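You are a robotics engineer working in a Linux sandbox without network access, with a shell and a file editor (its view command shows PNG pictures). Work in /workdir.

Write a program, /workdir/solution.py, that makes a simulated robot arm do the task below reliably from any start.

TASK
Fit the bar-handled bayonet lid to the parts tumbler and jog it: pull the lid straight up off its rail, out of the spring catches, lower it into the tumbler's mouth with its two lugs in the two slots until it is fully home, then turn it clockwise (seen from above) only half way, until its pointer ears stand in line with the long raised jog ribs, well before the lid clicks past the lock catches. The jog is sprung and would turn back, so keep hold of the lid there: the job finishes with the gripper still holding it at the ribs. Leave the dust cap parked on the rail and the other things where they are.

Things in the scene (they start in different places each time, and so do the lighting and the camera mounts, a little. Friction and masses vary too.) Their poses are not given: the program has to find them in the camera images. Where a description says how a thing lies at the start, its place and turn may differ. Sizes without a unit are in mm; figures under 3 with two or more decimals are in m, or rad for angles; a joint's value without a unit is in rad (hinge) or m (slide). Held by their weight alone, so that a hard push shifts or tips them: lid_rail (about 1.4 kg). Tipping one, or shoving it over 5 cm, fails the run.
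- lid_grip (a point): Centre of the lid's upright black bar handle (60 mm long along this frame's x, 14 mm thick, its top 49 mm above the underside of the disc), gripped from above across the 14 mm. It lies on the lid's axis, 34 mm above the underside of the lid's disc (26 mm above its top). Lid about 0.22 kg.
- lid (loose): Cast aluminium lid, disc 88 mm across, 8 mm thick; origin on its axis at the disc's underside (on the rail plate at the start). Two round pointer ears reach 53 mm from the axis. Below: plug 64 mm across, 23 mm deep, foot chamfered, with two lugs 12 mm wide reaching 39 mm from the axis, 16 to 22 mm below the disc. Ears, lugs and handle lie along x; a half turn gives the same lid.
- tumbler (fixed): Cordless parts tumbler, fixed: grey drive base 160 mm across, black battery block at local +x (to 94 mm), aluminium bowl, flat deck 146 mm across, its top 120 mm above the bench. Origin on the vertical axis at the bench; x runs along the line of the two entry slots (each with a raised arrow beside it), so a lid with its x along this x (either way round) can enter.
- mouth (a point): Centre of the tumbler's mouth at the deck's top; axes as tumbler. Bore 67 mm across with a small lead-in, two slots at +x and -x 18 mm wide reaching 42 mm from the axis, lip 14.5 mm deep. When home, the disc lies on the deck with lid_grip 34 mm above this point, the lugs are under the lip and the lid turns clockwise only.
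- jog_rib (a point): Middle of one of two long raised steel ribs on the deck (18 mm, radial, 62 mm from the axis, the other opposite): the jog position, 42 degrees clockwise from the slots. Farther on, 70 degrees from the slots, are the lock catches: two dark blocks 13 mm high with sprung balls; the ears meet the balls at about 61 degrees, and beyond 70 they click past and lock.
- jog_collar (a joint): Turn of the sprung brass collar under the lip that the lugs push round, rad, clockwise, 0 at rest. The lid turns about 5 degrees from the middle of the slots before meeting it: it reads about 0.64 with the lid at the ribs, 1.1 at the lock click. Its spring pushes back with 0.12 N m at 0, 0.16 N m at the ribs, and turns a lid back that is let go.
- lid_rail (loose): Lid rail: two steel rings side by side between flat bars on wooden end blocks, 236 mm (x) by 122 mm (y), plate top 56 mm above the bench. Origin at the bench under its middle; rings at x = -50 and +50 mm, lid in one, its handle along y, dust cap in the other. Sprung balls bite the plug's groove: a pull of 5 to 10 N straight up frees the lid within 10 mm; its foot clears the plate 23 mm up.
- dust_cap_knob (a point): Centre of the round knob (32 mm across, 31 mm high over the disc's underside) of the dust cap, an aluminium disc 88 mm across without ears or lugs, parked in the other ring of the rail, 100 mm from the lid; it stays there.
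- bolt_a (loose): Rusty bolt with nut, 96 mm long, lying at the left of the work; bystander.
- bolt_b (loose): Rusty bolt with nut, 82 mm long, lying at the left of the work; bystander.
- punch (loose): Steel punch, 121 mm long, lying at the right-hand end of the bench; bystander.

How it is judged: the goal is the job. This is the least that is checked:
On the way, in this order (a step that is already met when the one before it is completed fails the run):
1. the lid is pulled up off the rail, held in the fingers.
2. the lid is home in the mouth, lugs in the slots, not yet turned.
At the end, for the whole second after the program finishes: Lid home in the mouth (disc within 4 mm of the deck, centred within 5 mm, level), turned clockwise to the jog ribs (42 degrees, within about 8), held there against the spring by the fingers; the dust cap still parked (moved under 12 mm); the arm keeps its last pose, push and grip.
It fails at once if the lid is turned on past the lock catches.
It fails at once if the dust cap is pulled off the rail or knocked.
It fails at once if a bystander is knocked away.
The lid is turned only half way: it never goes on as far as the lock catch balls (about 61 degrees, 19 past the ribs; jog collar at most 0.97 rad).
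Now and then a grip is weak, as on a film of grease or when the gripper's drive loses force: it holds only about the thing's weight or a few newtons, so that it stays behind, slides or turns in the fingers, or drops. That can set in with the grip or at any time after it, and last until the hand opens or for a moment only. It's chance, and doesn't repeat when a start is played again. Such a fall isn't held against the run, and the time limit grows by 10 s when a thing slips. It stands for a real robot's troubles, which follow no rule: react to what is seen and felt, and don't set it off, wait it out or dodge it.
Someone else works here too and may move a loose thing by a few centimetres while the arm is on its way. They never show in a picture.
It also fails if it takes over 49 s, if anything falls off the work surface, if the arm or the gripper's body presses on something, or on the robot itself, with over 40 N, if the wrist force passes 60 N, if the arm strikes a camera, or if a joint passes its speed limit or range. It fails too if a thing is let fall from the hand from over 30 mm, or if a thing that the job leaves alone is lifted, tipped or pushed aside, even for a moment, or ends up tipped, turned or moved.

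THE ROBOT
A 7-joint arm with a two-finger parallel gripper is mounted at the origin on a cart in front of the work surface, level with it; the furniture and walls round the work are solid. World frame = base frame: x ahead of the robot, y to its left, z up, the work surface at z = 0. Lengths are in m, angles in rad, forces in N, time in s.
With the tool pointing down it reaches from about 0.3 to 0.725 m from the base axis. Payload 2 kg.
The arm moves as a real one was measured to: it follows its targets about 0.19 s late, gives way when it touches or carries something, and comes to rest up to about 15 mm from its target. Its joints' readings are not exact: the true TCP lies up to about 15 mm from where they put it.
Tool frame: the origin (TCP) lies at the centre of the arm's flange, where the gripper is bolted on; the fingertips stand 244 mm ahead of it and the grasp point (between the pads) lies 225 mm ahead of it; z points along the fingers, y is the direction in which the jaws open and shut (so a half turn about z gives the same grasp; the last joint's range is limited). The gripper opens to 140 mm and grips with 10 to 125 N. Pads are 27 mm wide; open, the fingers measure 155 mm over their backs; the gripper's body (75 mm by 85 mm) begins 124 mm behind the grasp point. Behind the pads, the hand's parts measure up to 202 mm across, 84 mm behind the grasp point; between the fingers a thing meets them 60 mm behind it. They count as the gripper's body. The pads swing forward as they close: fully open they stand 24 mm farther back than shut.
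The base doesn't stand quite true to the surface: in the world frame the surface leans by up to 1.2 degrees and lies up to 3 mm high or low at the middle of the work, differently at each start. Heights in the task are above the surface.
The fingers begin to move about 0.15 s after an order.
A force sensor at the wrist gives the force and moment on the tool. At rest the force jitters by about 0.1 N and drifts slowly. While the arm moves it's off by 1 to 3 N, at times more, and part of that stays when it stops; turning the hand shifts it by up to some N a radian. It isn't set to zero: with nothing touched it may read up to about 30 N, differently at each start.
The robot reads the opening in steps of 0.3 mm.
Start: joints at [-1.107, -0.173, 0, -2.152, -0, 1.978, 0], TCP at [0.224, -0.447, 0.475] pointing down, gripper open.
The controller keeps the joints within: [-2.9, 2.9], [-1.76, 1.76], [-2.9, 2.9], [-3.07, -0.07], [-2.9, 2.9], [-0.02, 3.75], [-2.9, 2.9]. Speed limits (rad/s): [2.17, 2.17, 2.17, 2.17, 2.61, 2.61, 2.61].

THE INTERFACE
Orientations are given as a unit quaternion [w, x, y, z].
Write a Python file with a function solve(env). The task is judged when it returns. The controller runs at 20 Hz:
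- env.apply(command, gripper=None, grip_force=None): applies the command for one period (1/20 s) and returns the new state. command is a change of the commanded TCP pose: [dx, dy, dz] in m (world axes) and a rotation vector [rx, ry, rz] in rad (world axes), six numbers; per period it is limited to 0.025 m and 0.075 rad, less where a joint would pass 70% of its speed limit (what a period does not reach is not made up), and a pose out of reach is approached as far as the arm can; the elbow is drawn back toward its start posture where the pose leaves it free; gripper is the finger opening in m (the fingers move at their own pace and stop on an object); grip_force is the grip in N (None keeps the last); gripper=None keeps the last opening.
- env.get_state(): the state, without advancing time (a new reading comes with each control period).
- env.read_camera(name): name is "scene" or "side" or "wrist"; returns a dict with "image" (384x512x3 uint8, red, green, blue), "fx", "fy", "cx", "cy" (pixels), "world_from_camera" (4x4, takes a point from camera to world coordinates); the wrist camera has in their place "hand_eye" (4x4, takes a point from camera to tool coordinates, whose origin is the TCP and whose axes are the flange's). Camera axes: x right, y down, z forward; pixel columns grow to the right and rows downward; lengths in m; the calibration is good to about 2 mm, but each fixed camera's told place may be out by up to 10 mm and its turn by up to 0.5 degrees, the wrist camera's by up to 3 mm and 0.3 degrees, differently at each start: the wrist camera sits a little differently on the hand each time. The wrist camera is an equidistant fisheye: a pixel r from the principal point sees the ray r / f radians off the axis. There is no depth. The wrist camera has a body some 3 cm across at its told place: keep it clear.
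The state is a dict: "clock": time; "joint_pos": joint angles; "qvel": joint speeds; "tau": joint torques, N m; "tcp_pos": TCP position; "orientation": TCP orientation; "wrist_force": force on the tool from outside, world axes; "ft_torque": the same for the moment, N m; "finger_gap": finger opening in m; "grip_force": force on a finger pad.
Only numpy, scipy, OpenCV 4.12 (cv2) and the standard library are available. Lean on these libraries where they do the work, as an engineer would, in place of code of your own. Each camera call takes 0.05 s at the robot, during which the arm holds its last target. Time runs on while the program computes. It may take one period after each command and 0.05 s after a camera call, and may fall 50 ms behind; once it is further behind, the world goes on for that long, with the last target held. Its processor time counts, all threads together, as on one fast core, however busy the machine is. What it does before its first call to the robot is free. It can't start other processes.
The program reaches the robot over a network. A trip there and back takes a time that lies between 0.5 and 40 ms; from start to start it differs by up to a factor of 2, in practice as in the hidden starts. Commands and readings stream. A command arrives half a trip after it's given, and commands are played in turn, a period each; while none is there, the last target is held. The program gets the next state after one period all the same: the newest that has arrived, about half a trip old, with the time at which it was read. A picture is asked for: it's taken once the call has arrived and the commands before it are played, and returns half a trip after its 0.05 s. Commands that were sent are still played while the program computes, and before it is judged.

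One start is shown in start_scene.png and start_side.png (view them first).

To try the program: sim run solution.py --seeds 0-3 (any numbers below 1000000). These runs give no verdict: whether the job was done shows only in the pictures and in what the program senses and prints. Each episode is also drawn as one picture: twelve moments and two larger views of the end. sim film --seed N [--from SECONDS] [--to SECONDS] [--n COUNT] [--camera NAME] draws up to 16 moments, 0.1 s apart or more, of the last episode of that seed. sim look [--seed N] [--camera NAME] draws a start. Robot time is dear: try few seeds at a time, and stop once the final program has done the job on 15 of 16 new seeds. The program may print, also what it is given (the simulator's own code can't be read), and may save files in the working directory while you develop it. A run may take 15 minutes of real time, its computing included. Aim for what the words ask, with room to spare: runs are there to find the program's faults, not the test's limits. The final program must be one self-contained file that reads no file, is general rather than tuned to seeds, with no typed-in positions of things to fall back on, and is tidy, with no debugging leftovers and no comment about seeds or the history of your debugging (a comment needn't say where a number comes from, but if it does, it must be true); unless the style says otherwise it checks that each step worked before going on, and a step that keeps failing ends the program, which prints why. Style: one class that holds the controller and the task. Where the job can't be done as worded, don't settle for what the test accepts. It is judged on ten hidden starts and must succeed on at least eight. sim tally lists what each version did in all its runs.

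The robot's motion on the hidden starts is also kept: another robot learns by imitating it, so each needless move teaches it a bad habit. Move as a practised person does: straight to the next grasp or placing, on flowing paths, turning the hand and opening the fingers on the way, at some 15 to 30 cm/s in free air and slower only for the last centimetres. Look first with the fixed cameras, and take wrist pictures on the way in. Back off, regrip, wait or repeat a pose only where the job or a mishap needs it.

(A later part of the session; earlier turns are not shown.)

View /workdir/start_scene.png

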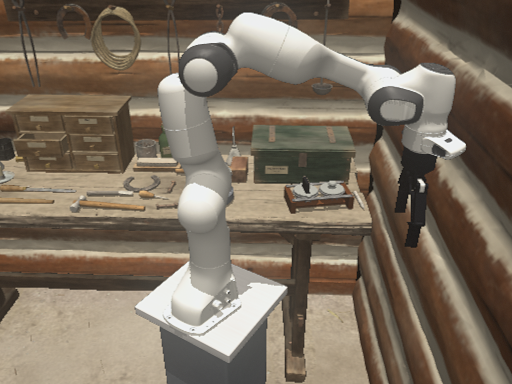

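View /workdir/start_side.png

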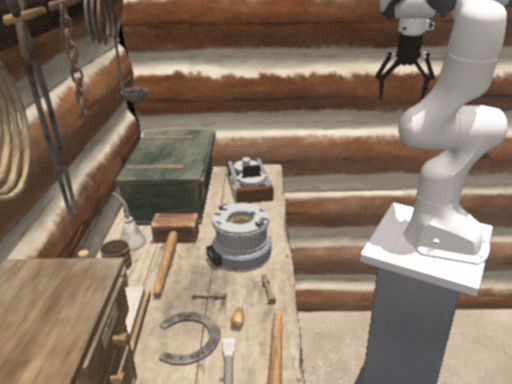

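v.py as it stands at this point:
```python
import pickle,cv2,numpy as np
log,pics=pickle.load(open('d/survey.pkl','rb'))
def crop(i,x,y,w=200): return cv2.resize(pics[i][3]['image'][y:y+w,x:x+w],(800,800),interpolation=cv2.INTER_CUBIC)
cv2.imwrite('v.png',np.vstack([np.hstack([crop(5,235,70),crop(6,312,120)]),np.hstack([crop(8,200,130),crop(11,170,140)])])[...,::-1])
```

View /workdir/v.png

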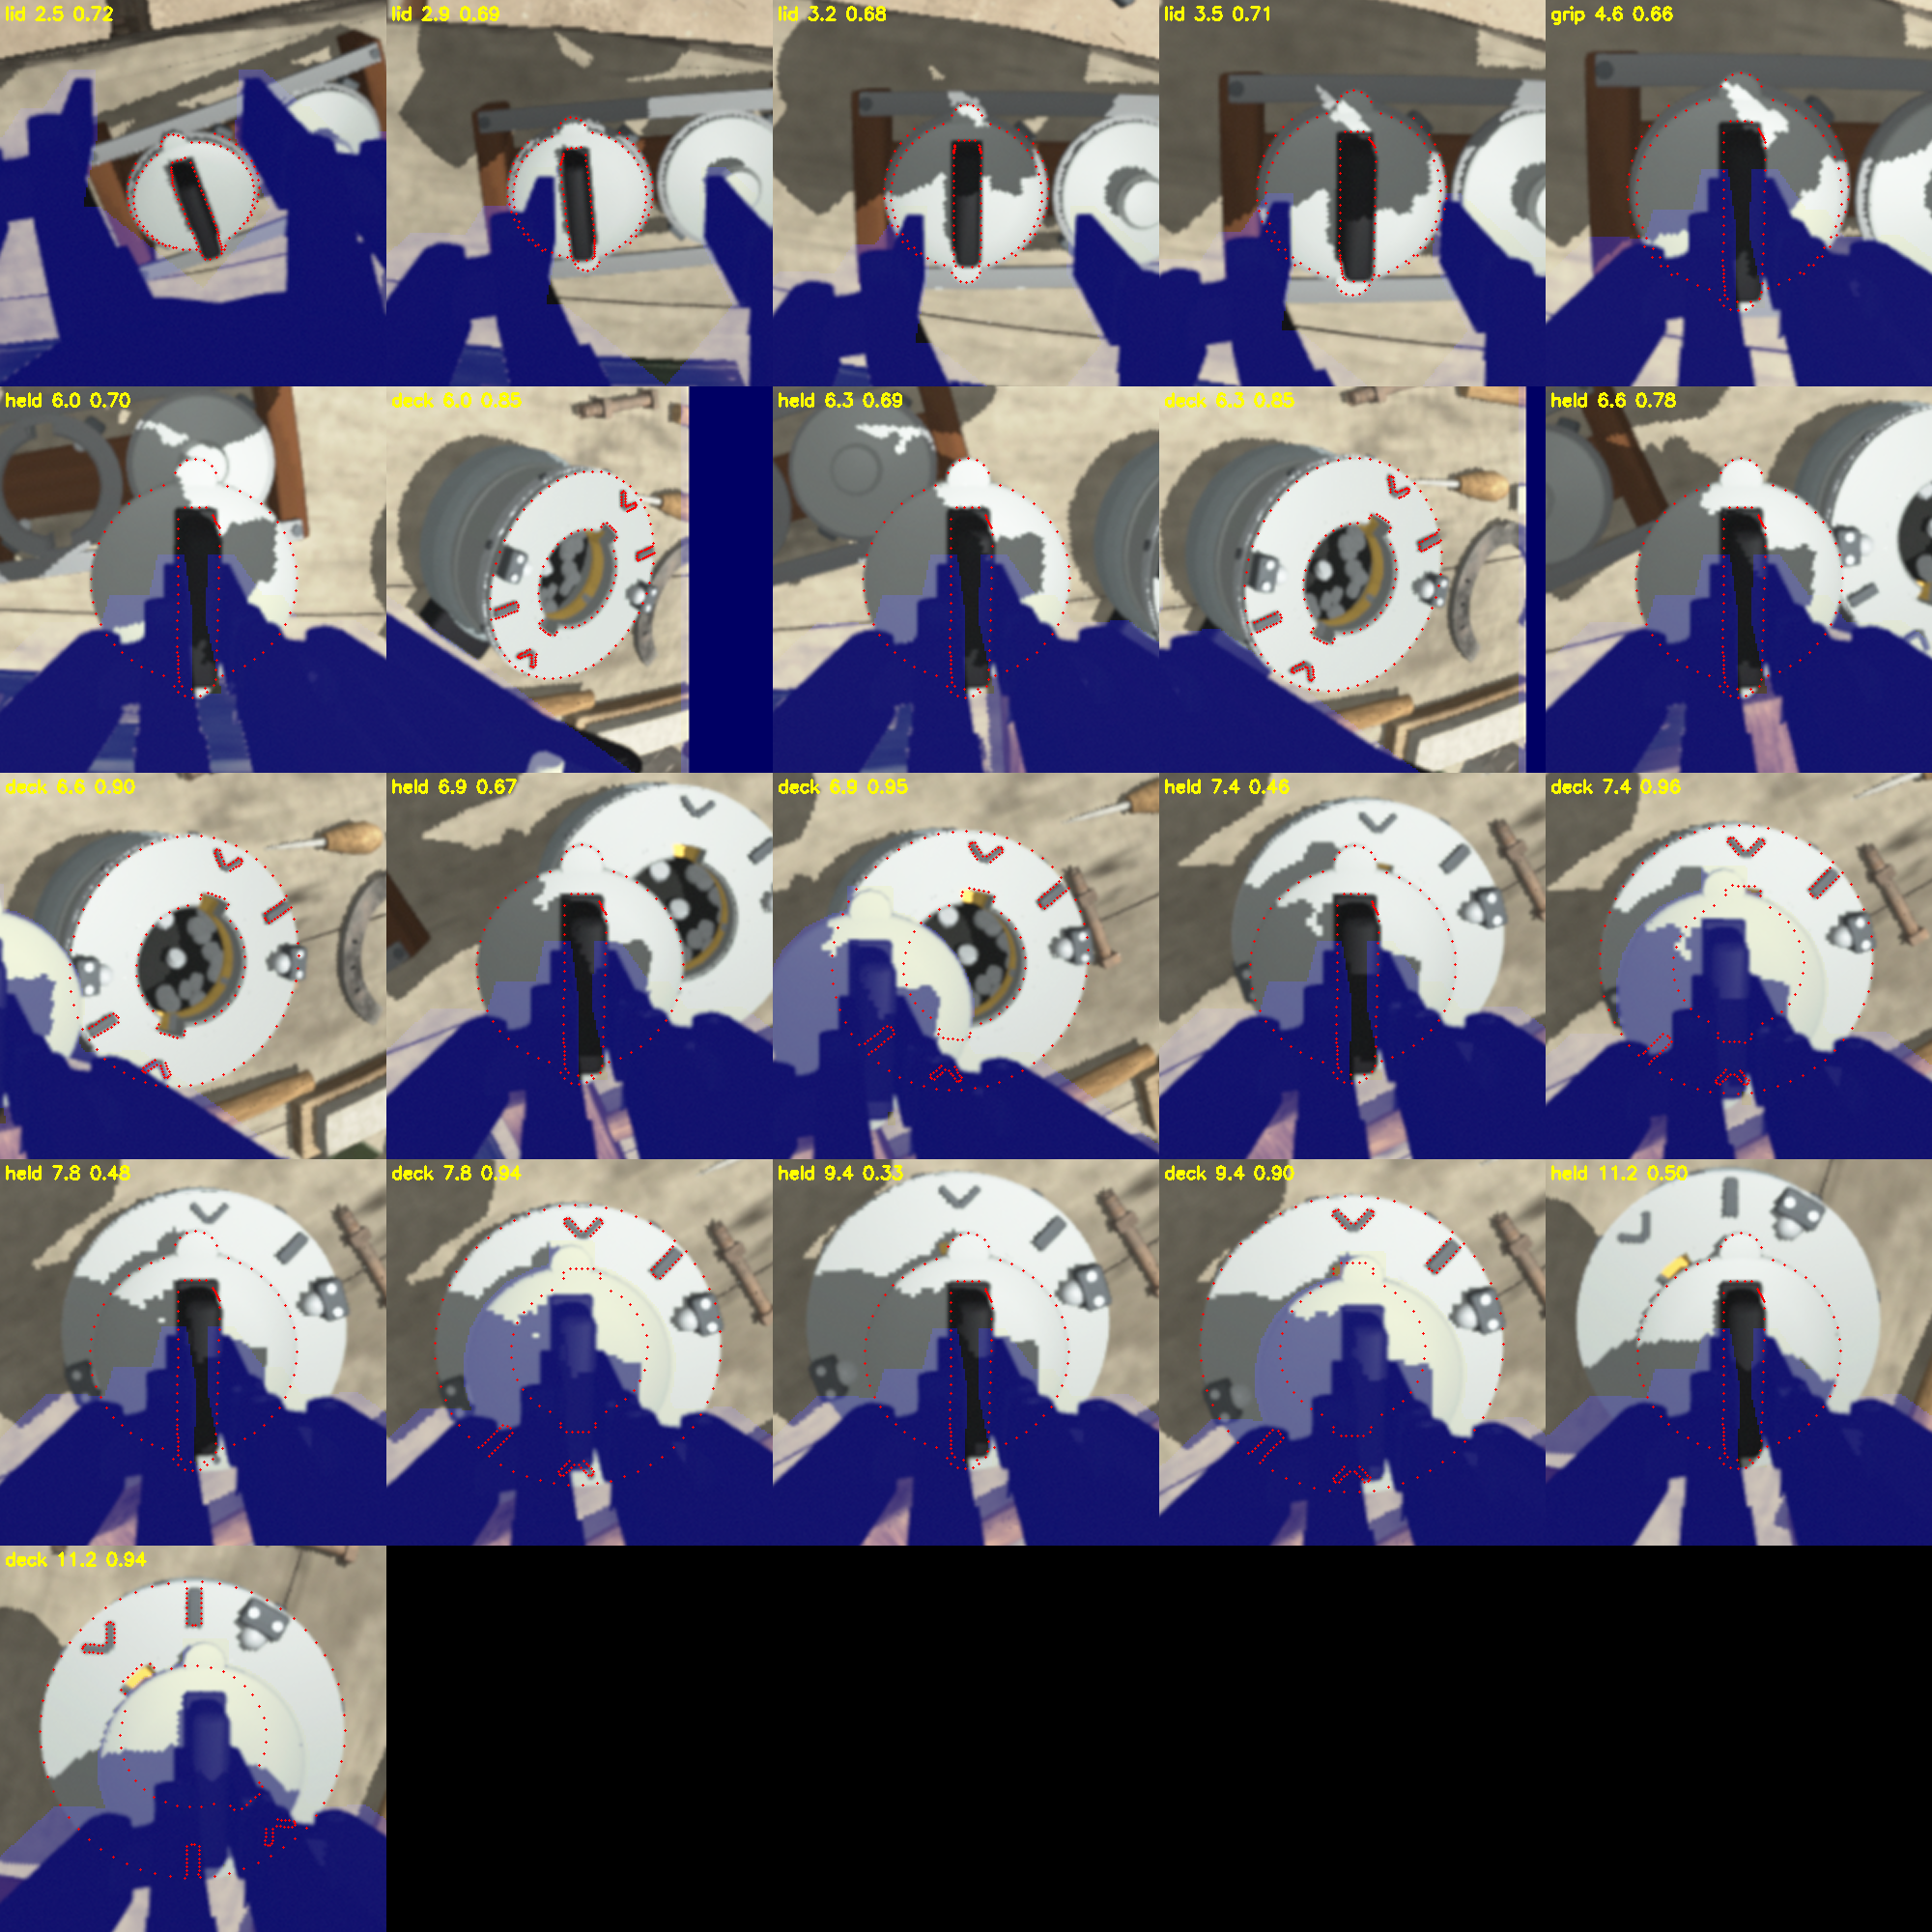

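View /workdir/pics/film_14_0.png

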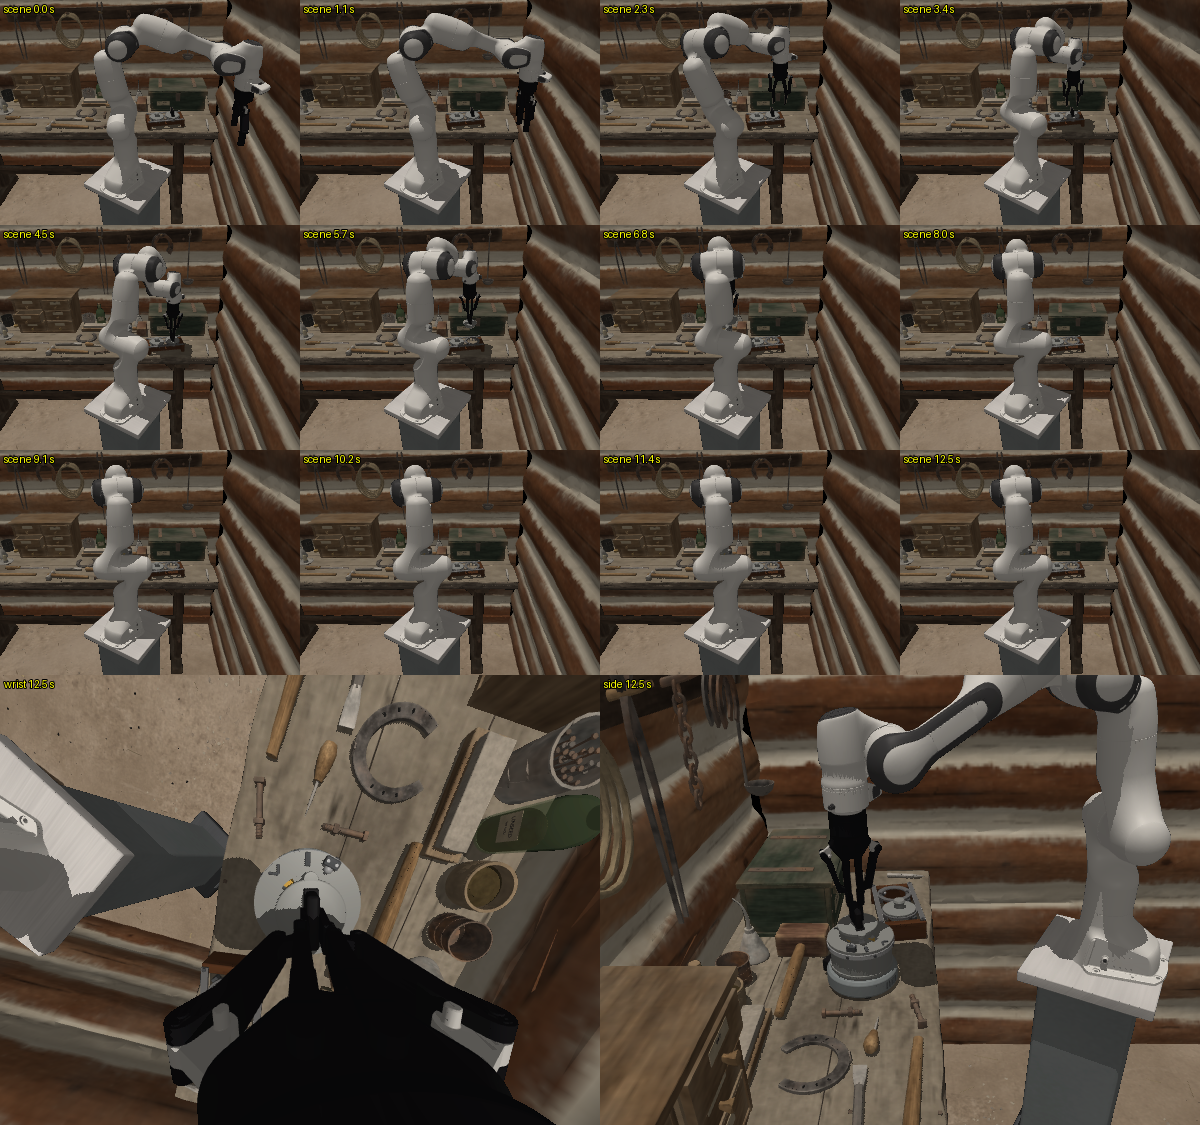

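```bash
cd /workdir; cat > sysid.py <<'E'
import sys,pickle
exec(open('vis.py').read()+open('ctl.py').read())
np.set_printoptions(precision=3,suppress=True,linewidth=200)
log,pics=pickle.load(open('d/survey.pkl','rb'))
t=np.array([s['clock'] for s,_,_ in log])
C=np.array([pose(p,Rotation.from_quat(q))@GRASP for _,p,q in log]); M=np.array([pose(s['tcp_pos'],Rotation.from_quat(s['orientation'],scalar_first=True))@GRASP for s,_,_ in log])
def vec(A): return np.array([np.r_[a[:3,3],yaw_of(a)*.25] for a in A])
c,m=vec(C),vec(M)
tt=np.arange(0,t[-1],.005)
def sim(p,k):
    wn,z,d,f,vs=p
    u=np.interp(tt-d,np.ravel(np.c_[t-.025,t+.025-1e-6]),np.ravel(np.c_[np.r_[c[0,k],c[:-1,k]],c[:,k]]))
    x=m[0,k];v=0;o=[]
    for ui in u:
        a=wn*wn*(ui-x); v=(v+.005*a)/(1+.005*(2*z*wn+wn*wn*f*1e-3/(abs(v)+abs(vs)*1e-3+1e-5))); x+=v*.005;o.append(x)
    return np.interp(t,tt,o)
for k in range(4):
    r=least_squares(lambda p:(sim(p,k)-m[:,k])*1e3,[10,.7,.03,2,1],bounds=([2,.1,-.05,0,0],[40,4,.2,20,50]));print(k,r.x,r.fun.std())
E
python3 sysid.py
```

```text
0 [40.     1.124  0.028 20.    46.577] 6.02473109988051
1 [8.175 0.537 0.058 2.636 0.35 ] 2.893735148333786
2 [7.654 0.601 0.03  1.963 0.   ] 1.0656639748316865
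3 [14.638  1.025  0.035  6.767 14.775] 1.7644583874734878
```

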